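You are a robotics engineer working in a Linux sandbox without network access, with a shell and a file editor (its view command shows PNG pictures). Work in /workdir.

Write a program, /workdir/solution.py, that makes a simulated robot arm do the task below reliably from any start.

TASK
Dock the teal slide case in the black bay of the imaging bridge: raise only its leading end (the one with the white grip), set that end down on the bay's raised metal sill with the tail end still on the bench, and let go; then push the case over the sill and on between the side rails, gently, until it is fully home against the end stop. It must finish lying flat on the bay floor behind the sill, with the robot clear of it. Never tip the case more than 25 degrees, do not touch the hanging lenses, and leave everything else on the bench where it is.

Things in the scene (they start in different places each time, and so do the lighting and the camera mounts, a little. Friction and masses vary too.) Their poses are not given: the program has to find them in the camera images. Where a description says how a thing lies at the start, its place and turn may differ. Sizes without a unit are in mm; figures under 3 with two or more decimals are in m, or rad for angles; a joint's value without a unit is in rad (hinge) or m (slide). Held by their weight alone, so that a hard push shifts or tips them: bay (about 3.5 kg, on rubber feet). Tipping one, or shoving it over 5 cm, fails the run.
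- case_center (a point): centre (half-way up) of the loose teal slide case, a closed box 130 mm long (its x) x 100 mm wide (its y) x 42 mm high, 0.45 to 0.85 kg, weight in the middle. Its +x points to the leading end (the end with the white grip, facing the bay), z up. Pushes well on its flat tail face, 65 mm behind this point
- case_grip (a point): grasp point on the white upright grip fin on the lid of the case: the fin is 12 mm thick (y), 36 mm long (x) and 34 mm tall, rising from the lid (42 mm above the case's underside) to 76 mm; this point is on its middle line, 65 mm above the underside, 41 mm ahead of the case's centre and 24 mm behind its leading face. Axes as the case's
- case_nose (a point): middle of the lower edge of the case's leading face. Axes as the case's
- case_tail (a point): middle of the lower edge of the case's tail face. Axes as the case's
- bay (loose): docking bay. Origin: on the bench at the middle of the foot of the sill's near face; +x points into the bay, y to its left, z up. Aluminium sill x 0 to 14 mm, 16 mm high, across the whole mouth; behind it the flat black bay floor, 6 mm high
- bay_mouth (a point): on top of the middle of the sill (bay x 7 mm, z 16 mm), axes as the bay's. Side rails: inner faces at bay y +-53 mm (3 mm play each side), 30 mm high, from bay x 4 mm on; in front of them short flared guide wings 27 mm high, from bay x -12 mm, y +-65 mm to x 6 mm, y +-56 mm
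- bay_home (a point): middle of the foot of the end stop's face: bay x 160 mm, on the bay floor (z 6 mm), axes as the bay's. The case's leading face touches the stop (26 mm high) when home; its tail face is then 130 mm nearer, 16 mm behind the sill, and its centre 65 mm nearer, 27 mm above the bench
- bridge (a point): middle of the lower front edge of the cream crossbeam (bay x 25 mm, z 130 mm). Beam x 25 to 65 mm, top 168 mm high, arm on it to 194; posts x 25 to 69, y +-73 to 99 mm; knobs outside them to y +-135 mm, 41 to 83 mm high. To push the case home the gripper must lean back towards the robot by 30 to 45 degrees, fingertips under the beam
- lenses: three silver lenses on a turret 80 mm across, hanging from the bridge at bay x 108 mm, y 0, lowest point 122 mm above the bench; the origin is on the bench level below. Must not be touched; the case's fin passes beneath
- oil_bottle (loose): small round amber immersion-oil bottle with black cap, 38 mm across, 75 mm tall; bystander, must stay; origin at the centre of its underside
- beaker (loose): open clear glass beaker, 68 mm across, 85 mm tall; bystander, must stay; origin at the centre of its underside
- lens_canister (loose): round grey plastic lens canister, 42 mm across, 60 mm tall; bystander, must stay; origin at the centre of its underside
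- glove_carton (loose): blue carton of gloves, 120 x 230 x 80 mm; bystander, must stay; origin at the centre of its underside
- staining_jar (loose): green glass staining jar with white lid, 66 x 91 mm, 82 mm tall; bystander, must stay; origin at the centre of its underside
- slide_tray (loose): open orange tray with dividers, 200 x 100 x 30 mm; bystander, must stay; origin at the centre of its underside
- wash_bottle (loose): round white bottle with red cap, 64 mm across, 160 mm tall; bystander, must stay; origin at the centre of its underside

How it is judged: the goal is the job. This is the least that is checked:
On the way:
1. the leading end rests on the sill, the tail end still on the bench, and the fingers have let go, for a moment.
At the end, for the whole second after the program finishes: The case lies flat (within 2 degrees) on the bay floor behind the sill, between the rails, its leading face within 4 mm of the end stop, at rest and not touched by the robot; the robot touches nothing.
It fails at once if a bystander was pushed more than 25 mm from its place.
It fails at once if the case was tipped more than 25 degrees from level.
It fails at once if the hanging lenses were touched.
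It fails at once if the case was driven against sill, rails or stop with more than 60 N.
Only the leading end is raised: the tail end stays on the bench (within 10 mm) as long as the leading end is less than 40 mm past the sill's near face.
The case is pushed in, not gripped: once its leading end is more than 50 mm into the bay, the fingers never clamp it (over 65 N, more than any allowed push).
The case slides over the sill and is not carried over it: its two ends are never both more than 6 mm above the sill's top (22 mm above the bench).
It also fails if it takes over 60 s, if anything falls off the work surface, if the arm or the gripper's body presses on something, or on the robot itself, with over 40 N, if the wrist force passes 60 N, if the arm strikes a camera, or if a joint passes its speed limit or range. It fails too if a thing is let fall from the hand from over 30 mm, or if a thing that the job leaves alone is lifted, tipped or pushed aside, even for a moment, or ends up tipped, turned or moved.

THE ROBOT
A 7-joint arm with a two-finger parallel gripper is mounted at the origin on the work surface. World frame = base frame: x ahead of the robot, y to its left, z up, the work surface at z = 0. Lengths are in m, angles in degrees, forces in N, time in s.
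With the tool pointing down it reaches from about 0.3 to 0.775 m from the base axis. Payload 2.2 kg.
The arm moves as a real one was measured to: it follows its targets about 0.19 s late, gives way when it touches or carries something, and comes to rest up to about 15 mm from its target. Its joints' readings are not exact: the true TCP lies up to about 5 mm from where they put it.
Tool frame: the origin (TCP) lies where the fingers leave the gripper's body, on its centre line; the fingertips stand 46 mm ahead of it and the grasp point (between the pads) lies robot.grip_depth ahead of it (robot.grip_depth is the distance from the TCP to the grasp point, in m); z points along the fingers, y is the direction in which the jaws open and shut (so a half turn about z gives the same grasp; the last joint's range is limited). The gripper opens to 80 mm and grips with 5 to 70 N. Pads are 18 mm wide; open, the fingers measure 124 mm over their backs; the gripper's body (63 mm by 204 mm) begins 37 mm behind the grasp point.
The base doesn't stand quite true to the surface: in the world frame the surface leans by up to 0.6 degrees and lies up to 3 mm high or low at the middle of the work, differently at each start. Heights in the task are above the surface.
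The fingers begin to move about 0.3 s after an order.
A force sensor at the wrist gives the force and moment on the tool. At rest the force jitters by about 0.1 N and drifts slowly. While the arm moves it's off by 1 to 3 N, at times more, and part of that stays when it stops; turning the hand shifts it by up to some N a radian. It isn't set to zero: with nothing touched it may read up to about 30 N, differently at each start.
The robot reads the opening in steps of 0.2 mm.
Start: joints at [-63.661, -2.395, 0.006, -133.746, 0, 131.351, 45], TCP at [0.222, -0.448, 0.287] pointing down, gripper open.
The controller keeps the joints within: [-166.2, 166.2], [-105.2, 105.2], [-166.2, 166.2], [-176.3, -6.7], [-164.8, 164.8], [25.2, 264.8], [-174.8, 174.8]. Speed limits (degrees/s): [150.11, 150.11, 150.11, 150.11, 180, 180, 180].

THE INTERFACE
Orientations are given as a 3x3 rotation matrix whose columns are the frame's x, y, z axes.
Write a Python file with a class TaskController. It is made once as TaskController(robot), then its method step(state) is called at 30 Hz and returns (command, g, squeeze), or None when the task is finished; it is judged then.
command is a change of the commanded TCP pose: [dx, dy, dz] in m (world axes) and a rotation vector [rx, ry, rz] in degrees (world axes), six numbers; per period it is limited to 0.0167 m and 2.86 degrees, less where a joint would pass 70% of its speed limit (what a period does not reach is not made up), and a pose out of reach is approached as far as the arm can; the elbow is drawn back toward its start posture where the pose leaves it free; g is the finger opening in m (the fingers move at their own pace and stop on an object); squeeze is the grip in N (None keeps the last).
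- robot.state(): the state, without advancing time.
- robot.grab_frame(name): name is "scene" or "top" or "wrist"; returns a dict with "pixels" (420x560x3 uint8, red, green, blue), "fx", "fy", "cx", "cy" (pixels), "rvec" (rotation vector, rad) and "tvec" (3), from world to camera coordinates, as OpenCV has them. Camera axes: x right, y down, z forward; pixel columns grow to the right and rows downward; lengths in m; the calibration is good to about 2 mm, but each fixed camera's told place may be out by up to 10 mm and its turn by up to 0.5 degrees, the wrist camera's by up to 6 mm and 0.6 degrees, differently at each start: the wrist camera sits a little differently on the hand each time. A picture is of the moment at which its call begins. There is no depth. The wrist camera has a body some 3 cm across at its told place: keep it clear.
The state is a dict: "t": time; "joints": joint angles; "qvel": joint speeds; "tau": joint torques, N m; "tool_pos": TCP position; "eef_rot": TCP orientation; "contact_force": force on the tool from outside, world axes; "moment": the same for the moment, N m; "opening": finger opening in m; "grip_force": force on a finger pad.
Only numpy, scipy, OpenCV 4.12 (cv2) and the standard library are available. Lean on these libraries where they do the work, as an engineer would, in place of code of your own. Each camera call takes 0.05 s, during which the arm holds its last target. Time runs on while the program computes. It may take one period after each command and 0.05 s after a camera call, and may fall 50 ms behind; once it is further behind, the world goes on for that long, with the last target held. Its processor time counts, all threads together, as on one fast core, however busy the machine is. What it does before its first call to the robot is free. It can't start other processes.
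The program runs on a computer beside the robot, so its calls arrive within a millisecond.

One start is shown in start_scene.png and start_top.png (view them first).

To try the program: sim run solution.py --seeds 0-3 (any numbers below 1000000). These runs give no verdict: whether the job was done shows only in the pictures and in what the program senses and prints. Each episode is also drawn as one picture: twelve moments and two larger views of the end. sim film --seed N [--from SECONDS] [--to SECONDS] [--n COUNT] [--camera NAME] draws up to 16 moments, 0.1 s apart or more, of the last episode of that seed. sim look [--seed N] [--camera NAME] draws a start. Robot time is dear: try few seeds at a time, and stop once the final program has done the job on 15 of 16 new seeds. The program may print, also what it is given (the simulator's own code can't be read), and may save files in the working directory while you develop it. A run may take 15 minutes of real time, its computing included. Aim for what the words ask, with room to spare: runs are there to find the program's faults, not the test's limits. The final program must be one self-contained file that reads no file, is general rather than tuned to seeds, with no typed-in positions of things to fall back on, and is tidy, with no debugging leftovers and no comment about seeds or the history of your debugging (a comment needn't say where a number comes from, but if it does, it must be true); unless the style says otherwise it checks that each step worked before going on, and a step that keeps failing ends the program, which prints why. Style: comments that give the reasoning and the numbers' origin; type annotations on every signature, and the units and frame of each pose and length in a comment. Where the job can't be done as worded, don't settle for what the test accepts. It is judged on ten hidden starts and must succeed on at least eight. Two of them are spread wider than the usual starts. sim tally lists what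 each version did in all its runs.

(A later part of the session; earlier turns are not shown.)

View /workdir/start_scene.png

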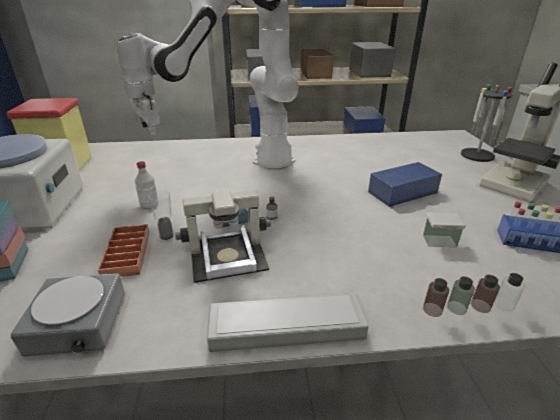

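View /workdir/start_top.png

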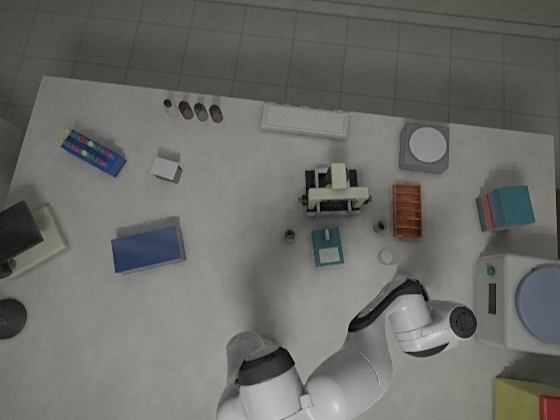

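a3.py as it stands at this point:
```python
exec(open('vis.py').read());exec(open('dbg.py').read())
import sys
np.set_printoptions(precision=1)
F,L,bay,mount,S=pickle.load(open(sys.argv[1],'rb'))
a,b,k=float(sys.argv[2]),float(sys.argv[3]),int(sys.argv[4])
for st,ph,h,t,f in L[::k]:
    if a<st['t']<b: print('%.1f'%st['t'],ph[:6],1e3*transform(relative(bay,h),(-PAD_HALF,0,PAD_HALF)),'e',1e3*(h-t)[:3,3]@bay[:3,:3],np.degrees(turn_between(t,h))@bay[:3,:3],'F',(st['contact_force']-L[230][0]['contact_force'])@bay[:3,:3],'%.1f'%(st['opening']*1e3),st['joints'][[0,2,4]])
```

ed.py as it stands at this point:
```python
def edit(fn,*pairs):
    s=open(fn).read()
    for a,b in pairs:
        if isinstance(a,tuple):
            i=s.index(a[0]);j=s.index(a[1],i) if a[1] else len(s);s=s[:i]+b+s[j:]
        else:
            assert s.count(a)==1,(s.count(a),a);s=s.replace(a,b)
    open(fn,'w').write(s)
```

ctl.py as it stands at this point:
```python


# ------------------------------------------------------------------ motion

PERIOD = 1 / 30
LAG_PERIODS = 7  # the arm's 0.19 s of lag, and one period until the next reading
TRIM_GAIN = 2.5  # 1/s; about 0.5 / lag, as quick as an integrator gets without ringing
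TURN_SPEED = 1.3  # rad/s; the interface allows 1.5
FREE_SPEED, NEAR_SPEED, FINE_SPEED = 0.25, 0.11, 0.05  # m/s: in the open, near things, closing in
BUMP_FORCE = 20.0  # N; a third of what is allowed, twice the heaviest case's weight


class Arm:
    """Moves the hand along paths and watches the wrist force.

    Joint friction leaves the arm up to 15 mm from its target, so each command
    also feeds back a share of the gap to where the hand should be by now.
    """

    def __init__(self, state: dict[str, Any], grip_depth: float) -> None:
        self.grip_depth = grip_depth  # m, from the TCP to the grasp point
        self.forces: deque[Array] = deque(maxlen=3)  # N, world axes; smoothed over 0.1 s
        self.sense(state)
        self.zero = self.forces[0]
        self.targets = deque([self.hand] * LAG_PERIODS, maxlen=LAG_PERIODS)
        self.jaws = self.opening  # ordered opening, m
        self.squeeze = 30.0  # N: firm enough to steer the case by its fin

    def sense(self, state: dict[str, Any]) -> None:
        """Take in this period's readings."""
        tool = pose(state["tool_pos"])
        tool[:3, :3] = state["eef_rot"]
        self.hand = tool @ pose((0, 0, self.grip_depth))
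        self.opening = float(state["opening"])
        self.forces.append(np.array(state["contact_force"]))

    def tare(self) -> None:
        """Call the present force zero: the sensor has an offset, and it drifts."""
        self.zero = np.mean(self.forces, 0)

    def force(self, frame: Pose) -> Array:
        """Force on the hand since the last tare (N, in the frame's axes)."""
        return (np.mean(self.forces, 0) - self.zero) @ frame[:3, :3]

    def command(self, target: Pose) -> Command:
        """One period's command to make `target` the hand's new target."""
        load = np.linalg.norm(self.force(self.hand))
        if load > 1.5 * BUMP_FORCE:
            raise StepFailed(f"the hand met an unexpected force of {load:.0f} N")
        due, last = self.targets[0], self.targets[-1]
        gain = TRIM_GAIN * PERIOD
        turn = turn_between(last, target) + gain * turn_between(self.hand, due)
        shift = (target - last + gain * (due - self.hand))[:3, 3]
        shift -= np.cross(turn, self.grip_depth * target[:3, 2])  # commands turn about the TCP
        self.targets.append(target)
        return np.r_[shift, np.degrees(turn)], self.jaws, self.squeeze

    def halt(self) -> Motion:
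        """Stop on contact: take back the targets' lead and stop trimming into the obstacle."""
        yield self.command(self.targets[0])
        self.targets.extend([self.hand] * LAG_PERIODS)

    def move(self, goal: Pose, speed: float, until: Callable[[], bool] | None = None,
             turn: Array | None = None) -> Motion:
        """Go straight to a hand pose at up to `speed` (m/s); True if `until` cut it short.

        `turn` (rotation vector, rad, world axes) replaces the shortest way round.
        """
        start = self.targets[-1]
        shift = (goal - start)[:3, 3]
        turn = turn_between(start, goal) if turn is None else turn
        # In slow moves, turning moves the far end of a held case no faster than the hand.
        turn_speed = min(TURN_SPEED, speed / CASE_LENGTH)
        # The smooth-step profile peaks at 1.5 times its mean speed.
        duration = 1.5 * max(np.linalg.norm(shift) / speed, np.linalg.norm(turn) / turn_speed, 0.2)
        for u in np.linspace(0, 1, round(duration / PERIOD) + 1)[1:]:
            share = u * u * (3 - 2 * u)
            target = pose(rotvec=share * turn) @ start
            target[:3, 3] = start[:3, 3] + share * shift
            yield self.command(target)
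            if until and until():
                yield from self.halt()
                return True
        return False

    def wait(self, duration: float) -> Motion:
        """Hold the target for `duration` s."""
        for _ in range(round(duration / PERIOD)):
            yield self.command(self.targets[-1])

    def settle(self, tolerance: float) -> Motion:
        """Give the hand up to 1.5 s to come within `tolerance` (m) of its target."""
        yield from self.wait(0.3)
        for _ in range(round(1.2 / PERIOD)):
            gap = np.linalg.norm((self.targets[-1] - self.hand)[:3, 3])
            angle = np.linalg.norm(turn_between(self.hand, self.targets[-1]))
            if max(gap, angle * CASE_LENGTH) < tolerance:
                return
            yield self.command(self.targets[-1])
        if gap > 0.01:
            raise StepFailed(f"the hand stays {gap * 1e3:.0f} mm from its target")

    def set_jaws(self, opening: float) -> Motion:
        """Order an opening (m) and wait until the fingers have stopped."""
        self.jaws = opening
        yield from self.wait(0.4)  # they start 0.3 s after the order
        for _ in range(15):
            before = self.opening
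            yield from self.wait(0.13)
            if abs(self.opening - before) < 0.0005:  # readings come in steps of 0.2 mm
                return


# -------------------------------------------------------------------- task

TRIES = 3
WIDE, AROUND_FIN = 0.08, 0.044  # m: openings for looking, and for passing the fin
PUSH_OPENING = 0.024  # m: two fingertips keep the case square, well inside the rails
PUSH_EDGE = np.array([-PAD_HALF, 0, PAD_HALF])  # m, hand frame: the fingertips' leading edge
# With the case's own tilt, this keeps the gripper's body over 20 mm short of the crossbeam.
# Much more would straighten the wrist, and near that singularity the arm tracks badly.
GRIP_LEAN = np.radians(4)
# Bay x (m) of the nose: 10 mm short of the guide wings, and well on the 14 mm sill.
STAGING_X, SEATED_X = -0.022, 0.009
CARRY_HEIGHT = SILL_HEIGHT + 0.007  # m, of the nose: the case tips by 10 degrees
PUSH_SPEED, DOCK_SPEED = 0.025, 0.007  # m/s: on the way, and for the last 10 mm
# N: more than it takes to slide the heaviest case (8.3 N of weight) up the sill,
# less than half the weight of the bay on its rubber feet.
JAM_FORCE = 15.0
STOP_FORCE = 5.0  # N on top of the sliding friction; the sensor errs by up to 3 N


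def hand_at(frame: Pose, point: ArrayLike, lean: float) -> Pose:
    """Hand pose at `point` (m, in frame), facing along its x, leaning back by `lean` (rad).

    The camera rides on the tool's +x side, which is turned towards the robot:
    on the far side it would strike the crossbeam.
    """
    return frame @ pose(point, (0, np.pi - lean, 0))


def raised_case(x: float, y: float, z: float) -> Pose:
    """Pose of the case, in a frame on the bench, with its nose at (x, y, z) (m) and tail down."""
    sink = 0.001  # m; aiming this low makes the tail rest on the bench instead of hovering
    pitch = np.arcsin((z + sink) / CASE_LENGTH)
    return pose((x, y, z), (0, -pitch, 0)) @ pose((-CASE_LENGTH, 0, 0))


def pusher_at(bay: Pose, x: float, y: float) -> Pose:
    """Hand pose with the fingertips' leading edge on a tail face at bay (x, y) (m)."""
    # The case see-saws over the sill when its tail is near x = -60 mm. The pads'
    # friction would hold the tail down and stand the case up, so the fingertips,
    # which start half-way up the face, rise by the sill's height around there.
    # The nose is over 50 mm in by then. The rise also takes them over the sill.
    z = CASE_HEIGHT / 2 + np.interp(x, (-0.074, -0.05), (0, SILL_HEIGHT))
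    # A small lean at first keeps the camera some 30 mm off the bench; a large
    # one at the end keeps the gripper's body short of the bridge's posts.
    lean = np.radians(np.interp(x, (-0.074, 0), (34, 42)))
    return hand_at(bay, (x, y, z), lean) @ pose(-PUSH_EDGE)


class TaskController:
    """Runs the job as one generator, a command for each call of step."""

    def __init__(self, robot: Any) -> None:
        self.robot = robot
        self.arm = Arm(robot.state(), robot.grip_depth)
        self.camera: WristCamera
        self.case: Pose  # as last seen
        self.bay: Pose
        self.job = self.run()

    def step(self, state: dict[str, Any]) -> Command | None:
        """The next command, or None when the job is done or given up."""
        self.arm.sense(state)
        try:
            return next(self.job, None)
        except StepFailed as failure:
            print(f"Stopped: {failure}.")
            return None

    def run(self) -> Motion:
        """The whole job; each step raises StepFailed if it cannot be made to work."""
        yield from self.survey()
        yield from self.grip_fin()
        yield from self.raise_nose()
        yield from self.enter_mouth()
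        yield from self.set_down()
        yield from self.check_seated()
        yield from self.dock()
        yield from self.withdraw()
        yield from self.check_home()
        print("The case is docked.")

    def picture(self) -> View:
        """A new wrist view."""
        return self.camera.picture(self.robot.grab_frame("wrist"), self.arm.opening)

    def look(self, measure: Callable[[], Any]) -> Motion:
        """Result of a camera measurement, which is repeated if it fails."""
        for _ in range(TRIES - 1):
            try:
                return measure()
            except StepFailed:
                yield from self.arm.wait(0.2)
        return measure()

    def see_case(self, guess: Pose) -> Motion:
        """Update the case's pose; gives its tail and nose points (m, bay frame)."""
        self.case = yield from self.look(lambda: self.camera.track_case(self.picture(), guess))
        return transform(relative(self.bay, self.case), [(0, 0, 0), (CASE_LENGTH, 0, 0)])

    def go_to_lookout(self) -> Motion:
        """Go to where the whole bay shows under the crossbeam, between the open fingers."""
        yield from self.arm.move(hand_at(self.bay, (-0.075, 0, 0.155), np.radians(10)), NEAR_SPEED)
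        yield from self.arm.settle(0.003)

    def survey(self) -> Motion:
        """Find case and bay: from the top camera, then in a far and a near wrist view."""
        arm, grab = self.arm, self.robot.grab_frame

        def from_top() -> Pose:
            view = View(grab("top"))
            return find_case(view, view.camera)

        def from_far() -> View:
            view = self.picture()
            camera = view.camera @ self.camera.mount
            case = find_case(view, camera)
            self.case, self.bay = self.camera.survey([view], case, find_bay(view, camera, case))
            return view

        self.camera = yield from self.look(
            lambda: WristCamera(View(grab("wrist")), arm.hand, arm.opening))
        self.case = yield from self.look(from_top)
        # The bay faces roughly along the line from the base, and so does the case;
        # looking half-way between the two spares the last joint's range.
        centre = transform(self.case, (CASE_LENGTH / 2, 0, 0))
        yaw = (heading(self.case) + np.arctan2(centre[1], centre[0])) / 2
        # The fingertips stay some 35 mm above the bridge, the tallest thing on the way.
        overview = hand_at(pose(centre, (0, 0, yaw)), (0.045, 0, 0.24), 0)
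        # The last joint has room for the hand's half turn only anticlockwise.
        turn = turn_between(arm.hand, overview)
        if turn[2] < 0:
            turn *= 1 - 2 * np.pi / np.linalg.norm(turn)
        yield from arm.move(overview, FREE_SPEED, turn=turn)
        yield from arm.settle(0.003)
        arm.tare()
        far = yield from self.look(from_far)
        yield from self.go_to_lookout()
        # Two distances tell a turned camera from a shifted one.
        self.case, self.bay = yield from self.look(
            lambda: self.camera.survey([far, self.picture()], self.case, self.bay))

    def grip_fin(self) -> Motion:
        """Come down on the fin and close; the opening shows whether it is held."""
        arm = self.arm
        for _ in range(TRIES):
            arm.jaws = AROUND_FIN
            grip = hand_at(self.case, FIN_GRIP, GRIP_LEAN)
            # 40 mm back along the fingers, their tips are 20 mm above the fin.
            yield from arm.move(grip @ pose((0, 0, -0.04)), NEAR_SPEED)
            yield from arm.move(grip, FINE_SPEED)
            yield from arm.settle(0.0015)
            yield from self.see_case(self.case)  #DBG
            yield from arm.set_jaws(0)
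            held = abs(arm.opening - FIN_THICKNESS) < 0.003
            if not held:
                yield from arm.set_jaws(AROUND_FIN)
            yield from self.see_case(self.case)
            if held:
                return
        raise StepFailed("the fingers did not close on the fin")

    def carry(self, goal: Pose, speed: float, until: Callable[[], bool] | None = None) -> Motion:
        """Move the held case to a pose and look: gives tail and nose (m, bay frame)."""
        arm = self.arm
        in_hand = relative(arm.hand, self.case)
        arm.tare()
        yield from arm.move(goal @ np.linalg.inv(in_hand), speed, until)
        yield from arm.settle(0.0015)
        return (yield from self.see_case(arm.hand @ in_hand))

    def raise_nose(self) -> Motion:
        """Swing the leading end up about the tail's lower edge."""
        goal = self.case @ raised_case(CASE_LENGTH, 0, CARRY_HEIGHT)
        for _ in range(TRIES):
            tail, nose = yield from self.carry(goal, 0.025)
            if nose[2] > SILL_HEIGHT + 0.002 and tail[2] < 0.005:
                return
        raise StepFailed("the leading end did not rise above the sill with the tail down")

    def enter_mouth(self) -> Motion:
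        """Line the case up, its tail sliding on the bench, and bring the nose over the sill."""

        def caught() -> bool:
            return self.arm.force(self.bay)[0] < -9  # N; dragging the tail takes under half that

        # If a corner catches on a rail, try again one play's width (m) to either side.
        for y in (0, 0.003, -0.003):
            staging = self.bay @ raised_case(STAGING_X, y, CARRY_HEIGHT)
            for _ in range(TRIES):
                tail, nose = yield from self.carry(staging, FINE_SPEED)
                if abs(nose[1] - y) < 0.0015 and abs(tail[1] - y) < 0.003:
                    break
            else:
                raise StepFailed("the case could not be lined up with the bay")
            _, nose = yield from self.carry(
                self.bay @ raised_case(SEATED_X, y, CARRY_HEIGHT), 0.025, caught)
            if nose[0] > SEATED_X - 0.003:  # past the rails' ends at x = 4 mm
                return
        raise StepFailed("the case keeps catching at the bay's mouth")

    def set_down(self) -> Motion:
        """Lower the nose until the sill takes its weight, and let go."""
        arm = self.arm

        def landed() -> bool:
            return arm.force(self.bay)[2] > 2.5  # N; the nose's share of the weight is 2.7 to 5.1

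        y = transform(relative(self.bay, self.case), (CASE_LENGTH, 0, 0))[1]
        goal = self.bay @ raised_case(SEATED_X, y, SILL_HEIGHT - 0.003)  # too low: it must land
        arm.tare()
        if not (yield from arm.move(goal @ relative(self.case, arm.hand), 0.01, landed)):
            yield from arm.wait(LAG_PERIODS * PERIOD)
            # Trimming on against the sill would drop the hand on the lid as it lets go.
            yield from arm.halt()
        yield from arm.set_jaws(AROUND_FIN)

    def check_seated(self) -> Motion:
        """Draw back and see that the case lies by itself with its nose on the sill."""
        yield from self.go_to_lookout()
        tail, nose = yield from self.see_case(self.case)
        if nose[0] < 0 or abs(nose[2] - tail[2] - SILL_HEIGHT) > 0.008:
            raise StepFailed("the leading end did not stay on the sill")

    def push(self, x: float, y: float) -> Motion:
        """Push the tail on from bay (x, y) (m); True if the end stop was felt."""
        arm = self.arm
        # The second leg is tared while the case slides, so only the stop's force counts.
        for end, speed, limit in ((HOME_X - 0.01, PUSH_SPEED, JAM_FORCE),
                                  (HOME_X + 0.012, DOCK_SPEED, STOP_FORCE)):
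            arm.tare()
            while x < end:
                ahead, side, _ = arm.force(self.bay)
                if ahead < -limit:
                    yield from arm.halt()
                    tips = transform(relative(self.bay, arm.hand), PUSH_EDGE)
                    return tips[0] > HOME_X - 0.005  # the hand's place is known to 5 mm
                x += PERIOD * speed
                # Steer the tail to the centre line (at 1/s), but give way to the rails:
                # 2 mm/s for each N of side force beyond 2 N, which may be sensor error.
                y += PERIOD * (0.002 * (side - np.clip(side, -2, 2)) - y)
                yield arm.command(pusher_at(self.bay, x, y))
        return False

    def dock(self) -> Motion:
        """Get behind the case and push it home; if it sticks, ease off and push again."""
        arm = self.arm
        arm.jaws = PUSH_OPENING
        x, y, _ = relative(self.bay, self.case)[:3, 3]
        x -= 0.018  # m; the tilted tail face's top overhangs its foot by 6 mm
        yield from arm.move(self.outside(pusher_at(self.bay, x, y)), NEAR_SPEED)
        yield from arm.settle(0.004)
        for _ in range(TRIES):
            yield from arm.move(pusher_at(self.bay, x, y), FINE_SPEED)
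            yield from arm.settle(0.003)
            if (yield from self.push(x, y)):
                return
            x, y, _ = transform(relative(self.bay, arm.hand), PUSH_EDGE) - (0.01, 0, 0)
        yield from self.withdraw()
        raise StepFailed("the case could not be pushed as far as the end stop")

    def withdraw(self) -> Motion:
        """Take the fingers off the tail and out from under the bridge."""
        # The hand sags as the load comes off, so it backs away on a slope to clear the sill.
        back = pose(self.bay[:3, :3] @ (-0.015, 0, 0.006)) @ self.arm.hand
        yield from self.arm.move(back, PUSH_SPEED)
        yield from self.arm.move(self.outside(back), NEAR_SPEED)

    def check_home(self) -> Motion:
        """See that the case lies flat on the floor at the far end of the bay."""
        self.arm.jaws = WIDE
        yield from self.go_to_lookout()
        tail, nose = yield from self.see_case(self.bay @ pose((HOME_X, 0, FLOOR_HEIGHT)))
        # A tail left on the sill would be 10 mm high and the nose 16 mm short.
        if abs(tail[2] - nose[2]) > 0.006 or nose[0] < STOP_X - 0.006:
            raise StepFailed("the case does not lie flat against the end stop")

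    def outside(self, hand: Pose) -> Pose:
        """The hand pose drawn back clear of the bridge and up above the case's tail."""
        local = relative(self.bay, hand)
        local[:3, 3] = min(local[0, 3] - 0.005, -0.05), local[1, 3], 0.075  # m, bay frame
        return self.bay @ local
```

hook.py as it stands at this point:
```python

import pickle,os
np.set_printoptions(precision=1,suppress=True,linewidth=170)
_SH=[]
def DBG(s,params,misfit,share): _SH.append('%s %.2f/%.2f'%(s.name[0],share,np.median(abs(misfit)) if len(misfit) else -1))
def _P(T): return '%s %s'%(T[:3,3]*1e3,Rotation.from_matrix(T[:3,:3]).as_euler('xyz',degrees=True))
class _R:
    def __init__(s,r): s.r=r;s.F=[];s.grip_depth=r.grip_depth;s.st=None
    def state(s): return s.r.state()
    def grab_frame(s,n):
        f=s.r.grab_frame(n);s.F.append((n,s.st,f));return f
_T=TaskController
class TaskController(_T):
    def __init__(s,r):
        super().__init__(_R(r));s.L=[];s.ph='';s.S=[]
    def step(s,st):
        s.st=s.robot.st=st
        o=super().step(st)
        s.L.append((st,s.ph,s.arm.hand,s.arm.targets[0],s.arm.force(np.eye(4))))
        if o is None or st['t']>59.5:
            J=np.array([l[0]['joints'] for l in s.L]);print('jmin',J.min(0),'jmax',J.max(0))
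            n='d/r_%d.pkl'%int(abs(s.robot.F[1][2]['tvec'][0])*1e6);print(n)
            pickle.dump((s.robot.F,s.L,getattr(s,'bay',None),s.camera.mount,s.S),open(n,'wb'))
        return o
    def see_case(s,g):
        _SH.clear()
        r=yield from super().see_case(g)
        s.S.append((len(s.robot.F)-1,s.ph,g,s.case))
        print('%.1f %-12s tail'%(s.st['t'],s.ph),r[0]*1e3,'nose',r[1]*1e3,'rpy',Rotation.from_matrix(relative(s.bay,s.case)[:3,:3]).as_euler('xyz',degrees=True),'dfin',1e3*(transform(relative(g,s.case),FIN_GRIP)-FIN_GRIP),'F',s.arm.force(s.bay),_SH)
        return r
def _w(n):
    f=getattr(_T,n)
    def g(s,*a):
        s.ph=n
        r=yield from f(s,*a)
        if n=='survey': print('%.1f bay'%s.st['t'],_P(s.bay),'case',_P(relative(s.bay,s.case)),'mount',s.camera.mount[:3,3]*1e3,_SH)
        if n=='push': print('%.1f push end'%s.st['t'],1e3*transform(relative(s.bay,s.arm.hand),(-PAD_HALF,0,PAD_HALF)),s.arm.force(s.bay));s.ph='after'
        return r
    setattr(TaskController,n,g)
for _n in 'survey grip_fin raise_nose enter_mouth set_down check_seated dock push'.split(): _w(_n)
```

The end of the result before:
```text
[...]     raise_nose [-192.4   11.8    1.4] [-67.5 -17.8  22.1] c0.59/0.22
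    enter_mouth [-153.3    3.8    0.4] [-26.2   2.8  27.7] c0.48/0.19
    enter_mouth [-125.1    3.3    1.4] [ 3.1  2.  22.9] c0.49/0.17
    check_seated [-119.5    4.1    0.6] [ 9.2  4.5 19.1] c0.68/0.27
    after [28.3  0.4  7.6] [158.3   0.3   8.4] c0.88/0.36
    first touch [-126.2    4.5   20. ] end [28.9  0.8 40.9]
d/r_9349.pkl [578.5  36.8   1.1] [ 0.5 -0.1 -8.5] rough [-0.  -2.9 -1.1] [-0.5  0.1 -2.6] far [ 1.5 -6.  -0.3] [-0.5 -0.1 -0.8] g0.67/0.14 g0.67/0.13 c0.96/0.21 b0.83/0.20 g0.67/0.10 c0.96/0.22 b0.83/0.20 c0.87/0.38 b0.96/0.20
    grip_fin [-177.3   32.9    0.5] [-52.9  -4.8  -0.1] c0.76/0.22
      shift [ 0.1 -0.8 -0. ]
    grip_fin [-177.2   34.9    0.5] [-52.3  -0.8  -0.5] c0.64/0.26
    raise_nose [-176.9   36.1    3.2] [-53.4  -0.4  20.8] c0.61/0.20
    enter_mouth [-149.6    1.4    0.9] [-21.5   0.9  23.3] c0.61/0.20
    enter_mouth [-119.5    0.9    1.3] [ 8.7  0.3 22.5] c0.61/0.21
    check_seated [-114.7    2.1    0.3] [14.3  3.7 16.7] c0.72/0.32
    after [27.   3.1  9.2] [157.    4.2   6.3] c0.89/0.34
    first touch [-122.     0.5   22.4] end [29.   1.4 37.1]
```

```bash
cd /workdir; python3 a3.py d/r_1593.pkl 10 18 4
```

```text
10.1 grip_f [-70.   -8.9  56. ] e [ 1.4  0.  -0.9] [-0. -0. -0.] F [ 0.3 -0.2  0.9] 34.8 [ 5.8  1.7 -2.2]
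10.2 grip_f [-70.   -8.8  56. ] e [ 1.4  0.  -0.9] [-0.  -0.  -0.1] F [ 0.3 -0.1  1. ] 21.7 [ 5.8  1.7 -2.1]
10.3 grip_f [-70.   -9.1  56. ] e [ 1.4 -0.2 -0.9] [-0.  -0.  -0.1] F [ 0.4 -0.3  1.2] 11.9 [ 5.8  1.7 -2.1]
10.5 raise_ [-70.   -9.1  56. ] e [ 1.4 -0.2 -0.9] [-0.  -0.  -0.1] F [ 0.  -0.3  1.2] 11.9 [ 5.9  1.6 -2.1]
10.7 raise_ [-69.9  -9.1  56. ] e [ 1.4 -0.2 -0.9] [-0.  -0.  -0.1] F [-0.2 -0.2  1.7] 11.9 [ 5.9  1.6 -2. ]
10.8 raise_ [-69.8  -9.1  56. ] e [ 1.7 -0.2 -1.2] [-0.   0.2 -0.1] F [-0.3 -0.3  0.3] 11.9 [ 5.9  1.6 -2. ]
10.9 raise_ [-69.4  -9.   56.1] e [ 2.7 -0.1 -2.3] [ 0.   0.4 -0.1] F [-0.7 -0.4  3. ] 11.9 [ 6.   1.5 -2. ]
11.1 raise_ [-69.   -9.   56.3] e [ 3.9 -0.2 -3.9] [ 0.   0.5 -0.1] F [-0.1 -0.3  1.7] 11.9 [ 6.1  1.4 -2. ]
11.2 raise_ [-69.2  -9.   57.1] e [ 4.8 -0.1 -5.2] [ 0.1  0.5 -0. ] F [ 0.3 -0.3  1.7] 11.9 [ 6.2  1.3 -2. ]
11.3 raise_ [-70.3  -8.8  59.6] e [ 4.8 -0.  -5.2] [0.1 0.4 0. ] F [0.5 0.  1.3] 11.9 [ 6.4  1.1 -2. ]
11.5 raise_ [-72.2  -8.6  63.3] e [ 3.9  0.1 -4. ] [0.1 0.4 0.1] F [ 0.9 -0.3 -0.1] 11.9 [ 6.6  0.9 -2. ]
11.6 raise_ [-74.6  -8.4  66.5] e [ 2.7  0.4 -3.3] [0.1 0.3 0.2] F [ 0.5 -0.  -1. ] 11.9 [ 6.9  0.6 -2. ]
11.7 raise_ [-77.2  -8.4  69. ] e [ 1.1  0.3 -3. ] [0.  0.3 0.2] F [ 0.5 -0.6 -1.4] 11.9 [ 7.3  0.2 -2. ]
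11.9 raise_ [-79.7  -8.6  71. ] e [-0.6  0.2 -2.8] [0.  0.4 0.1] F [ 0.3 -0.4 -1.8] 11.9 [ 7.7 -0.2 -2. ]
12.0 raise_ [-81.7  -8.7  72.3] e [-1.9  0.1 -2.7] [0.  0.5 0. ] F [ 0.7 -0.8 -2.6] 11.9 [ 8.  -0.5 -2. ]
12.1 raise_ [-82.8  -8.7  73. ] e [-2.8  0.1 -2.4] [-0.   0.5 -0. ] F [ 0.6 -0.5 -3.3] 11.9 [ 8.2 -0.7 -2. ]
12.3 raise_ [-82.9  -8.7  73.2] e [-3.   0.1 -2.2] [-0.   0.4 -0. ] F [ 0.2 -0.2 -3.5] 11.9 [ 8.3 -0.7 -2. ]
12.4 raise_ [-82.7  -8.7  73.4] e [-2.8  0.  -2.1] [-0.   0.3 -0. ] F [ 0.4 -0.6 -3.8] 11.9 [ 8.3 -0.7 -2. ]
12.5 raise_ [-82.4  -8.7  73.7] e [-2.5  0.  -1.8] [-0.   0.2 -0. ] F [ 0.1 -0.4 -3.7] 11.9 [ 8.3 -0.7 -2. ]
12.7 raise_ [-82.1  -8.7  74.1] e [-2.2  0.  -1.4] [-0.   0.1 -0. ] F [ 0.  -0.2 -3.6] 11.9 [ 8.3 -0.7 -2. ]
12.8 raise_ [-81.8  -8.7  74.5] e [-1.9  0.  -1. ] [-0.   0.1 -0. ] F [-0.1 -0.1 -3.8] 11.9 [ 8.3 -0.7 -2. ]
12.9 raise_ [-81.5  -8.7  75.1] e [-1.7  0.  -0.4] [-0. -0. -0.] F [ 0.3 -0.3 -3.7] 11.9 [ 8.3 -0.7 -2. ]
13.1 enter_ [-81.3  -8.7  75.6] e [-1.4  0.   0.1] [-0.  -0.1 -0. ] F [ 0.2 -0.1 -3.8] 11.9 [ 8.3 -0.7 -2. ]
13.2 enter_ [-81.2  -8.8  75.7] e [-1.4  0.   0.2] [-0.  -0.1 -0. ] F [ 0.1 -0.4 -3.8] 11.9 [ 8.3 -0.7 -2. ]
13.4 enter_ [-81.   -8.7  75.9] e [-2.6 -0.3  0.4] [ 0.   0.  -0.2] F [-0.  -0.1 -3.9] 11.9 [ 8.3 -0.7 -2. ]
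13.5 enter_ [-78.6  -8.2  77.4] e [-4.3 -0.8  1.8] [ 0.1  0.  -0.4] F [-0.1 -0.1 -3.8] 11.9 [ 8.3 -0.7 -2. ]
13.6 enter_ [-73.8  -6.9  80.4] e [-5.2 -0.9  4.8] [ 0.2 -0.1 -0.8] F [ 0.2 -0.4 -4.5] 11.9 [ 8.5 -0.7 -2. ]
13.8 enter_ [-67.8  -5.1  83.3] e [-5.5 -0.6  7.5] [ 0.3 -0.2 -1.1] F [ 0.5 -0.4 -4. ] 11.9 [ 8.7 -0.7 -2. ]
13.9 enter_ [-61.3  -3.2  83.5] e [-5.3 -0.5  7.7] [ 0.3 -0.1 -1.1] F [ 0.2 -0.3 -4.1] 11.9 [ 8.9 -0.7 -2. ]
14.0 enter_ [-55.1  -2.1  81.1] e [-4.5 -0.7  5.2] [ 0.3  0.1 -0.9] F [ 0.3 -0.5 -3.6] 11.9 [ 9.  -0.7 -2. ]
14.2 enter_ [-50.   -1.5  77.8] e [-2.8 -1.   1.8] [ 0.2  0.3 -0.7] F [ 1.1 -0.3 -3.2] 11.9 [ 9.1 -0.7 -2. ]
14.3 enter_ [-46.5  -1.1  76.6] e [-0.2 -0.9  0.6] [ 0.1  0.2 -0.4] F [-0.5 -0.2  0.4] 11.9 [ 9.1 -0.7 -2. ]
14.4 enter_ [-44.6  -0.7  77.7] e [ 1.6 -0.5  1.7] [ 0.1 -0.  -0.2] F [-0.4 -0.  -2.1] 11.9 [ 9.1 -0.6 -2. ]
14.6 enter_ [-44.4  -0.4  77.6] e [ 1.9 -0.3  1.6] [ 0. -0. -0.] F [-0.1 -0.  -1. ] 11.9 [ 9.1 -0.6 -2. ]
14.7 enter_ [-44.3  -0.2  77.6] e [ 2.  -0.1  1.6] [ 0.  -0.1  0. ] F [-0.  -0.2 -0.7] 11.9 [ 9.1 -0.6 -2. ]
14.8 enter_ [-44.3  -0.1  77.5] e [2.  0.  1.5] [-0.  -0.1  0.1] F [ 0.  -0.3 -0.3] 11.9 [ 9.1 -0.6 -2. ]
15.0 enter_ [-44.2  -0.   77.5] e [2.1 0.1 1.5] [-0.  -0.1  0.1] F [ 0.1 -0.4  0. ] 11.9 [ 9.1 -0.6 -2. ]
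15.1 enter_ [-44.2  -0.   77.5] e [2.1 0.1 1.4] [-0.  -0.1  0.1] F [ 0.1 -0.5  0.1] 11.9 [ 9.1 -0.6 -2. ]
15.2 enter_ [-44.2  -0.   77.4] e [2.1 0.1 1.4] [-0.  -0.1  0.1] F [ 0.2 -0.4  0.4] 11.9 [ 9.1 -0.6 -2. ]
15.4 enter_ [-44.2  -0.   77.4] e [2.1 0.1 1.4] [-0.  -0.1  0.1] F [ 0.2 -0.7  0.6] 11.9 [ 9.1 -0.6 -2. ]
15.5 enter_ [-44.1  -0.   77.3] e [2.1 0.1 1.3] [-0.  -0.1  0.1] F [ 0.3 -0.5  0.9] 11.9 [ 9.1 -0.6 -2. ]
15.7 enter_ [-44.1  -0.   77.3] e [2.1 0.1 1.3] [-0.  -0.2  0.1] F [ 0.6 -0.8  1.1] 11.9 [ 9.1 -0.6 -2. ]
15.8 enter_ [-44.1  -0.   77.3] e [2.1 0.1 1.3] [-0.  -0.2  0.1] F [ 0.5 -0.6  1.2] 11.9 [ 9.1 -0.6 -2. ]
16.0 enter_ [-44.1  -0.   77.2] e [1.7 0.1 1.2] [-0.  -0.1  0.1] F [ 0.4 -0.8  1.5] 11.9 [ 9.1 -0.6 -2. ]
16.1 enter_ [-44.1   0.   77.2] e [0.4 0.1 1.2] [ 0.  -0.1  0.1] F [ 0.5 -0.9  1.5] 11.9 [ 9.1 -0.6 -2. ]
16.2 enter_ [-44.1   0.   77.2] e [-1.5  0.1  1.2] [ 0.  -0.1  0.1] F [ 0.4 -0.9  1.8] 11.9 [ 9.2 -0.6 -2. ]
16.4 enter_ [-43.8   0.1  77. ] e [-3.6  0.2  1. ] [ 0.  -0.1  0.1] F [-0.2 -1.1  1.5] 11.9 [ 9.2 -0.6 -2. ]
16.5 enter_ [-42.7   0.3  76. ] e [-5.4  0.4  0. ] [0.  0.  0.2] F [-1.1 -0.9  1.4] 11.9 [ 9.2 -0.6 -2. ]
16.6 enter_ [-40.1   0.8  74.8] e [-6.   0.9 -1.2] [0.1 0.  0.2] F [-1.  -0.3  1.1] 11.9 [ 9.2 -0.6 -2. ]
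16.8 enter_ [-35.7   1.6  74.3] e [-4.9  1.6 -1.7] [ 0.1 -0.2  0.3] F [-1.  -0.3  1. ] 11.9 [ 9.3 -0.6 -2. ]
16.9 enter_ [-30.3   1.9  74.7] e [-2.8  1.9 -1.4] [ 0.1 -0.4  0.3] F [-0.4 -0.2  1.2] 11.9 [ 9.4 -0.7 -2. ]
17.0 enter_ [-25.1   1.5  75.4] e [-0.9  1.6 -0.7] [ 0.1 -0.7  0.3] F [-0.7 -0.2  1.3] 11.9 [ 9.4 -0.7 -2. ]
17.2 enter_ [-21.1   0.9  75.6] e [ 0.2  0.9 -0.6] [ 0.  -0.8  0.3] F [-0.5  0.3  1.2] 11.9 [ 9.5 -0.8 -2. ]
17.3 enter_ [-18.3   0.3  75.4] e [ 0.5  0.4 -0.7] [-0.  -0.6  0.3] F [-0.5 -0.3  0.5] 11.9 [ 9.5 -0.9 -2. ]
17.4 enter_ [-16.2  -0.   75.1] e [ 0.5  0.  -1. ] [-0.1 -0.4  0.2] F [-0.5 -0.2  0. ] 11.9 [ 9.6 -1.  -2. ]
17.6 enter_ [-14.9  -0.2  74.9] e [ 0.4 -0.2 -1.2] [-0.1 -0.2  0.2] F [-0.5  0.   0. ] 11.9 [ 9.6 -1.  -2. ]
17.7 enter_ [-14.2  -0.4  74.8] e [ 0.4 -0.3 -1.3] [-0.1 -0.   0.2] F [-0.3  0.1 -0.2] 11.9 [ 9.6 -1.1 -2. ]
17.8 enter_ [-14.2  -0.4  74.7] e [ 0.4 -0.3 -1.3] [-0.1  0.   0.2] F [-0.4  0.1 -0.3] 11.9 [ 9.6 -1.1 -2. ]
```

```bash
cd /workdir; python3 - <<'E'
from ed import edit
edit('ctl.py',
('''        self.squeeze = 30.0  # N: firm enough to steer the case by its fin
''',''),('self.squeeze','SQUEEZE'),
('''BUMP_FORCE = 20.0  # N; a third of what is allowed, twice the heaviest case's weight
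''','''BUMP_FORCE = 30.0  # N; half of what the wrist may bear
# N. The pads resist twisting with about 0.01 N m per N (measured), less at this grip than
# the 0.15 N m of the lightest case's weight. So the fin is a hinge: the tail stays down
# when the hand strays upwards. The flat pads still steer the case and carry its nose.
SQUEEZE = 10.0
'''),('1.5 * BUMP_FORCE','BUMP_FORCE'),
('''            yield from self.see_case(self.case)  #DBG
''','''            # Beside the pads, the case is seen free of calibration error. It has not
            # been touched yet, so any apparent shift is an error that the bay shares.
            surveyed = self.case
            yield from self.see_case(surveyed)
            error = transform(self.case, FIN_GRIP) - transform(surveyed, FIN_GRIP)
            self.bay = pose(error) @ self.bay
'''),
('carry(staging, FINE_SPEED)','carry(staging, 0.035)'),
(('    sink = 0.001','    return pose((x, y, z)'),'    pitch = np.arcsin(z / CASE_LENGTH)\n'),
)
edit('hook.py',("        o=super().step(st)\n","""        o=super().step(st)
        if SNAP and s.ph in('raise_nose','enter_mouth','set_down','push') and len(s.L)%10==0: s.X.append((s.ph,s.arm.hand,st,s.robot.r.grab_frame('wrist')))
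"""),("s.S=[]","s.S=[];s.X=[]"),("_SH=[]\n","_SH=[];SNAP=True\n"),("        return o\n","            if SNAP: pickle.dump(s.X,open(n.replace('r_','x_'),'wb'))\n        return o\n"))
E
rm d/r_*; cat vis.py ctl.py hook.py > dev.py; sim run dev.py --seeds 1,4,5,6
cat > a8.py <<'E'
exec(open('vis.py').read());exec(open('dbg.py').read())
import sys
np.set_printoptions(precision=1,linewidth=250)
for fn in sys.argv[1:]:
    F,L,bay,mount,S=pickle.load(open(fn,'rb'));X=pickle.load(open(fn.replace('r_','x_'),'rb'))
    W=WristCamera(View(F[0][2]),L[0][2],F[0][1]['opening']);W.mount=mount
    g=relative(X[0][1],S[1][3]);R=[]
    for ph,h,st,f in X:
        if ph=='push':break
        c=W.track_case(W.picture(f,st['opening']),h@g);g=relative(h,c)
        t,n=1e3*transform(relative(bay,c),[(0,0,0),(.13,0,0)]);R.append((t[2],n[2],n[0],n[1],relative(c,h)[2,3]*1e3,(st['contact_force']-L[230][0]['contact_force'])[2]))
    print(fn)
    for k,r in zip('tailz nosez nosex nosey gripz Fz'.split(),np.array(R).T): print('%6s'%k,' '.join('%5.1f'%x for x in r))
E
OMP_NUM_THREADS=1 python3 a8.py d/r_*
```

```text
seed 1: ran (40.28 s, 0.48 s of it while the program computed)
  peaks (forces smoothed over 0.04 s; joint_speed as a share of its limit): {'wrist_N': 8.27, 'joint_speed': 0.47}
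  printed:
    7.3 bay [593.   91.3   0.5] [0.2 0.  9. ] case [-186.2   -1.8    0. ] [ 0.   0.  -3.5] mount [-0.1 -1.8  0.3] ['g 0.67/0.06', 'g 0.67/0.08', 'c 0.96/0.21', 'b 0.90/0.18', 'g 0.67/0.08', 'c 0.96/0.21', 'b 0.90/0.26', 'c 0.79/0.21', 'b 0.98/0.22']
    9.6 grip_fin     tail [-186.2   -3.2    0.6] nose [-56.5 -11.   -0.1] rpy [ 0.2  0.3 -3.4] dfin [ 0.4 -1.5  0. ] F [ 0.   0.3 -0.1] ['c 0.56/0.21']
    10.5 grip_fin     tail [-186.4   -1.5    0.5] nose [-56.6  -7.9  -0.1] rpy [ 0.5  0.3 -2.8] dfin [0.1 1.1 0. ] F [-0.2  0.1  0.2] ['c 0.60/0.19']
    12.5 raise_nose   tail [-186.4   -0.8    0.9] nose [-58.3  -7.7  22.4] rpy [ 0.7 -9.5 -3.1] dfin [-0.   0.1 -0.2] F [-0.2  0.1 -4.3] ['c 0.59/0.17']
    14.7 enter_mouth  tail [-151.     0.4    0.7] nose [-22.7   0.2  21.6] rpy [ 0.3 -9.2 -0.1] dfin [-0.3 -0.  -0. ] F [-0.3  0.   1.7] ['c 0.61/0.20']
    17.2 enter_mouth  tail [-119.8   -0.3    1. ] nose [ 8.5 -0.  22.2] rpy [ 0.3 -9.4  0.1] dfin [ 0.4 -0.2 -0.1] F [-0.2 -0.   0.3] ['c 0.61/0.21']
    22.2 check_seated tail [-113.7    0.3    1.2] nose [15.4  1.9 15.8] rpy [ 0.6 -6.4  0.7] dfin [ 9.2  1.2 -6.3] F [1.  0.  1.9] ['c 0.69/0.35']
    35.2 push end [30.1  0.3 37.4] [-5.6 -0.1  4.4]
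    38.9 after        tail [28.6  1.3  7.3] nose [158.6   0.1   6. ] rpy [-0.8  0.6 -0.5] dfin [-0.8  1.2  0.3] F [ 1.1 -0.3  1.1] ['c 0.88/0.41']
    The case is docked.
    jmin [ -63.7  -17.6   -1.4 -159.8   -2.   131.3 -139.8] jmax [  10.    43.5    8.4 -128.6    4.7  224.1   45. ]
    d/r_1593.pkl
seed 4: ran (40.83 s, 0.42 s of it while the program computed)
  peaks (forces smoothed over 0.04 s; joint_speed as a share of its limit): {'wrist_N': 8.19, 'joint_speed': 0.6}
  printed:
    6.9 bay [603.9   2.6   3.6] [ 0.3 -0.2 -8.8] case [-177.2    5.9   -0. ] [  0.    0.  -12.5] mount [-3.9  3.4 -3.2] ['g 0.67/0.09', 'g 0.67/0.01', 'c 0.95/0.22', 'b 0.85/0.14', 'g 0.67/0.03', 'c 0.95/0.21', 'b 0.85/0.41', 'c 0.92/0.22', 'b 0.93/0.36']
    9.3 grip_fin     tail [-176.9    4.2    0.3] nose [-49.9 -23.8  -0.3] rpy [  0.4   0.3 -12.4] dfin [ 1.  -2.  -0.2] F [ 0.2 -0.3  0.4] ['c 0.56/0.18']
    10.1 grip_fin     tail [-177.1    6.6    0.5] nose [-49.7 -19.6  -0.1] rpy [  0.5   0.2 -11.7] dfin [ 0.3  1.8 -0. ] F [-0.1 -0.7  0.3] ['c 0.59/0.20']
    12.4 raise_nose   tail [-177.     7.2    1. ] nose [-51.7 -20.2  22.1] rpy [  0.6  -9.3 -12.3] dfin [-0.1  0.2 -0.3] F [ 0.2  0.4 -5.7] ['c 0.60/0.20']
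    15.3 enter_mouth  tail [-150.     0.1    0.8] nose [-21.8   0.   22.2] rpy [ 0.2 -9.5 -0. ] dfin [-0.5  0.1 -0.1] F [ 0.8 -0.4  2.7] ['c 0.59/0.19']
    17.9 enter_mouth  tail [-120.1    1.1    0.8] nose [ 8.1  0.7 22.4] rpy [ 0.2 -9.6 -0.2] dfin [-0.  -0.1  0.2] F [-1.5  0.7 -0.2] ['c 0.57/0.23']
    22.9 check_seated tail [-114.2   -0.     0.7] nose [14.8  1.  17. ] rpy [ 0.5 -7.2  0.4] dfin [ 8.4 -0.4 -5.6] F [ 0.6 -0.5  3.1] ['c 0.73/0.26']
    35.9 push end [29.2  0.4 37.7] [-5.5 -0.1  4.9]
    39.5 after        tail [27.4  0.8  7.3] nose [157.3   0.7   2.2] rpy [-0.2  2.2 -0. ] dfin [-0.1  0.9 -2.9] F [ 1.2 -0.   1. ] ['c 0.91/0.23']
    The case is docked.
    jmin [ -63.7  -13.   -35.5 -158.9  -20.   131.3 -132.8] jmax [  40.9   43.8    9.7 -128.    13.1  221.4   45. ]
    d/r_57519.pkl
seed 5: ran (43.71 s, 0.39 s of it while the program computed)
  peaks (forces smoothed over 0.04 s; joint_speed as a share of its limit): {'wrist_N': 8.86, 'joint_speed': 0.67}
  printed:
    7.0 bay [588.7 135.3   1.7] [ 0.3  0.1 -4.7] case [-190.7   10.6    0. ] [  0.    0.  -17.3] mount [-6.   5.9 -1. ] ['g 0.67/0.08', 'g 0.67/0.08', 'c 0.96/0.18', 'b 0.88/0.21', 'g 0.67/0.08', 'c 0.96/0.39', 'b 0.88/0.40', 'c 0.67/0.21', 'b 0.94/0.23']
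    10.7 grip_fin     tail [-189.7    8.9   -0.3] nose [-65.5 -29.5  -0.6] rpy [  1.    0.1 -17.2] dfin [ 1.7 -2.1 -0.5] F [ 0.1 -0.2 -0.1] ['c 0.55/0.19']
    11.5 grip_fin     tail [-190.1   11.9    0.3] nose [-65.3 -24.2  -0. ] rpy [  1.    0.1 -16.1] dfin [ 0.3  2.6 -0. ] F [-0.4 -0.5  0.9] ['c 0.57/0.19']
    13.7 raise_nose   tail [-189.4   11.3    0.8] nose [-66.7 -26.1  21.6] rpy [  1.   -9.2 -17. ] dfin [ 0.1 -0.2 -0.4] F [-0.1  0.2 -7.6] ['c 0.57/0.19']
    16.3 enter_mouth  tail [-151.4    2.1    1.1] nose [-22.9   0.8  21.4] rpy [ 0.4 -9.  -0.6] dfin [-0.2  0.4 -0.4] F [-0.1  0.5  2.2] ['c 0.57/0.21']
    18.8 enter_mouth  tail [-120.4   -0.1    1.6] nose [ 8.  -0.1 21.8] rpy [ 0.1 -8.9  0. ] dfin [ 0.3 -0.  -0.1] F [-0.2 -0.1  0.5] ['c 0.57/0.37']
    23.9 check_seated tail [-115.6    0.1    1.2] nose [13.2  2.2 18.7] rpy [ 0.3 -7.7  1. ] dfin [ 6.   1.6 -3.4] F [ 0.6 -0.5  3.7] ['c 0.70/0.29']
    38.8 push end [30.2  0.5 37.6] [-6.  -0.5  5.3]
    42.4 after        tail [21.9  3.3 13.4] nose [151.3   3.9   0.9] rpy [0.4 5.5 0.3] dfin [-2.3  3.3 -3.1] F [ 1.  -0.3  0.5] ['c 0.84/0.39']
    Stopped: the case does not lie flat against the end stop.
    jmin [ -63.7  -20.   -57.9 -157.5  -44.1  131.3 -126. ] jmax [  79.9   45.9    9.7 -127.3   20.8  215.1   45. ]
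    d/r_12300.pkl
seed 6: ran (42.41 s, 0.36 s of it while the program computed)
  peaks (forces smoothed over 0.04 s; joint_speed as a share of its limit): {'wrist_N': 9.25, 'joint_speed': 0.47}
  printed:
    8.6 bay [593.9 -40.1   4.4] [-0.2 -0.5 -3.4] case [-168.2   16.8   -0. ] [ 0.   0.  -6.5] mount [-3.6 -1.5  5.3] ['g 0.67/0.11', 'g 0.67/0.03', 'c 0.96/0.17', 'b 0.73/0.18', 'g 0.67/0.02', 'c 0.96/0.20', 'b 0.73/0.20', 'c 0.95/0.21', 'b 1.00/0.21']
    10.9 grip_fin     tail [-168.8   17.1   -0.2] nose [-39.6   2.7  -0.5] rpy [ 0.3  0.1 -6.4] dfin [-0.5  0.1 -0.5] F [-0.2 -0.4  0.4] ['c 0.55/0.20']
    11.7 grip_fin     tail [-168.1   17.     0.3] nose [-39.    2.4  -0.2] rpy [ 0.3  0.2 -6.4] dfin [ 0.3 -0.1 -0.1] F [-0.2 -0.6  0.2] ['c 0.59/0.20']
    14.1 raise_nose   tail [-168.7   17.1    1. ] nose [-41.3   2.4  22.2] rpy [ 0.1 -9.4 -6.6] dfin [-0.4  0.1 -0.2] F [-0.2  0.  -6.5] ['c 0.59/0.15']
    16.7 enter_mouth  tail [-149.1    0.7    0.4] nose [-21.1   0.4  23.1] rpy [  0.2 -10.   -0.1] dfin [-0.3  0.  -0.1] F [ 1.3 -0.4  3.3] ['c 0.59/0.18']
    19.2 enter_mouth  tail [-119.5    0.2    0.4] nose [ 8.6  0.1 22.4] rpy [ 0.2 -9.7 -0. ] dfin [ 0.1 -0.1 -0.1] F [-1.5  0.7 -1.4] ['c 0.59/0.19']
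    24.5 check_seated tail [-112.7   -1.9    0.9] nose [16.2 -0.5 18.1] rpy [-0.2 -7.6  0.6] dfin [ 9.2 -0.5 -4.6] F [ 0.6 -0.3  4.7] ['c 0.72/0.31']
    37.5 push end [29.2 -0.1 38. ] [-5.7 -1.7  5. ]
    41.1 after        tail [31.5 -0.1  5. ] nose [161.5  -0.3   7. ] rpy [ 0.3 -0.9 -0.1] dfin [ 0.5 -0.6  0.6] F [ 1.1 -0.3  0.2] ['c 0.87/0.20']
    The case is docked.
    jmin [ -63.7  -11.7   -5.2 -160.9   -5.4  131.1 -172.9] jmax [   1.8   42.7   10.5 -126.2    1.6  225.4   45. ]
    d/r_49228.pkl
seed 1 drawn, picture: /workdir/pics/film_12_1.png
seed 4 drawn, picture: /workdir/pics/film_12_4.png
seed 5 drawn, picture: /workdir/pics/film_12_5.png
seed 6 drawn, picture: /workdir/pics/film_12_6.png
4 run
d/r_12300.pkl
 tailz   0.3   0.2   0.4   0.8   1.1   1.1   0.9   0.8   1.0   0.9   0.9   1.0   1.1   1.1   1.4   1.2   1.5   1.6   1.6   1.5   1.6   1.9   1.2   1.0   0.9
 nosez  -0.1  -0.0   1.9  11.6  18.0  21.1  22.0  23.6  28.9  29.3  24.0  21.0  21.4  21.5  21.8  22.3  22.1  21.8  21.8  21.8  20.7  18.7  18.1  18.1  18.1
 nosex -65.2 -65.8 -69.7 -70.4 -69.9 -67.0 -66.1 -63.7 -53.6 -38.6 -29.8 -24.5 -22.9 -22.0 -17.8  -9.7  -1.1   5.0   7.8   8.2   8.8   9.9  10.0  10.1  10.2
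 nosey -24.2 -24.3 -24.0 -24.1 -25.5 -26.2 -25.6 -22.8 -15.6 -10.8  -3.3   0.5   0.8   0.8   1.8   1.8   0.5   0.2   0.1  -0.1  -1.3  -1.0   0.0   0.5   0.7
 gripz  64.5  64.6  64.6  64.6  64.7  64.9  64.9  64.9  65.1  65.1  65.2  65.3  65.3  65.3  65.4  65.4  65.5  65.5  65.4  65.4  65.5  65.4  65.3  65.3  66.8
    Fz   1.5  -1.7  -3.7  -5.3  -6.5  -6.4  -6.6  -6.1  -6.3  -3.8  -4.5  -4.1  -4.4  -4.3  -3.8  -4.1  -4.3  -3.8  -3.8  -4.1  -4.1  -3.1  -0.8  -0.0   0.3
d/r_1593.pkl
 tailz   0.5   0.5   0.7   0.7   1.0   0.9   0.8   0.9   0.8   0.8   0.7   0.8   0.8   0.7   0.8   0.9   0.9   1.0   1.0   1.0   0.9   0.7   0.5
 nosez  -0.2  -0.1   0.4   8.8  18.6  22.9  23.4  28.4  30.8  25.4  21.5  21.7  22.2  22.7  23.1  23.1  22.6  22.3  21.6  18.9  17.8  17.7  17.6
 nosex -56.5 -56.0 -58.1 -62.3 -60.7 -57.7 -57.0 -48.9 -33.4 -24.7 -22.9 -22.5 -19.6 -12.1  -3.5   3.5   7.8   8.6   8.7   9.1  10.1  10.9  10.5
 nosey  -7.9  -7.7  -7.2  -7.3  -7.6  -7.8  -7.3  -5.3  -3.2  -1.4   0.0   0.5   1.3   1.3   0.4  -0.0  -0.1  -0.0   0.0  -0.1   0.3   0.5   0.7
 gripz  64.8  64.7  64.7  64.8  64.9  64.9  64.8  64.9  65.0  64.9  64.9  64.9  65.0  64.9  64.9  65.0  65.0  65.1  65.1  65.1  65.0  65.0  64.1
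    Fz   1.5   3.3  -1.1  -3.0  -3.5  -3.3  -3.5  -3.8  -2.0  -1.1  -1.7  -1.7  -2.3  -2.7  -1.6  -1.5  -1.3  -1.5  -1.3  -1.1   0.7   1.9   0.5
d/r_49228.pkl
 tailz   0.4   0.3   0.5   0.8   1.1   1.0   0.9   0.8   0.6   0.6   0.5   0.5   0.6   0.5   0.4   0.4   0.4   0.4   0.3   0.4   0.4   0.2   0.0  -0.0   0.0  -0.2
 nosez  -0.2  -0.1   1.5  11.6  19.3  22.0  22.7  26.9  30.4  26.0  23.7  23.6  22.6  22.2  20.8  21.5  22.0  22.2  22.3  22.4  21.2  18.3  17.6  17.7  17.6  17.4
 nosex -38.8 -38.1 -42.5 -45.7 -44.4 -41.6 -40.4 -33.3 -22.0 -20.4 -19.9 -20.1 -21.5 -22.0 -20.7 -10.7  -1.1   5.6   8.5   8.6   8.9   9.2  10.8  11.5  12.0  11.3
 nosey   2.4   2.7   2.6   2.6   2.6   2.4   2.5   3.0  -2.1  -0.7  -0.9  -0.8   1.1   1.8   1.6   0.9   0.1   0.1   0.1   0.1   0.0   0.0   0.6   0.5   0.5   0.8
 gripz  65.1  65.0  65.0  65.0  65.3  65.3  65.3  65.3  65.4  65.6  65.6  65.6  65.5  65.5  65.5  65.6  65.6  65.6  65.6  65.5  65.5  65.5  65.5  65.4  65.5  67.4
    Fz   1.0  -0.3  -3.9  -6.1  -6.4  -6.6  -6.7  -6.4  -4.4  -4.0  -3.6  -3.3  -3.4  -4.0  -4.7  -4.9  -4.6  -4.3  -4.8  -4.7  -4.8  -4.3  -2.7  -1.2  -0.5   0.3
d/r_57519.pkl
 tailz   0.4   0.4   0.7   0.9   0.9   1.1   1.1   1.1   1.0   0.8   0.8   0.8   0.9   0.8   0.7   0.9   0.9   0.9   0.8   0.8   0.8   0.7   0.8   0.9   0.7   0.4
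 nosez  -0.1  -0.1   0.5   9.5  18.2  21.9  22.7  24.4  31.3  28.0  23.1  22.6  22.5  21.9  21.8  21.8  22.7  23.3  23.2  22.4  22.5  21.4  18.7  18.0  18.0  17.9
 nosex -49.7 -48.8 -51.3 -55.1 -55.1 -52.3 -51.3 -48.0 -32.8 -22.8 -21.3 -21.2 -21.4 -22.2 -22.7 -20.4 -10.0  -0.5   5.9   8.1   8.3   8.6   9.4  10.9  11.0  10.6
 nosey -19.6 -19.0 -18.7 -18.6 -19.1 -20.3 -19.9 -13.1  -7.0  -1.8  -0.3  -0.2  -0.4   0.4   0.8   0.9   0.9   1.0   1.0   0.8   0.5  -0.4  -1.4  -0.6  -0.4  -0.2
 gripz  64.8  64.8  64.8  64.8  65.0  65.1  65.0  65.1  65.0  65.1  65.2  65.2  65.2  65.2  65.1  65.1  65.1  65.0  65.0  65.1  65.0  64.9  64.9  65.0  65.0  65.9
    Fz  -0.2   1.2  -2.8  -6.0  -5.7  -6.4  -6.1  -6.7  -6.1  -3.7  -3.4  -3.2  -3.5  -3.0  -3.4  -4.3  -4.5  -3.7  -3.3  -3.6  -3.9  -4.0  -3.4  -1.4  -0.2  -0.5
```

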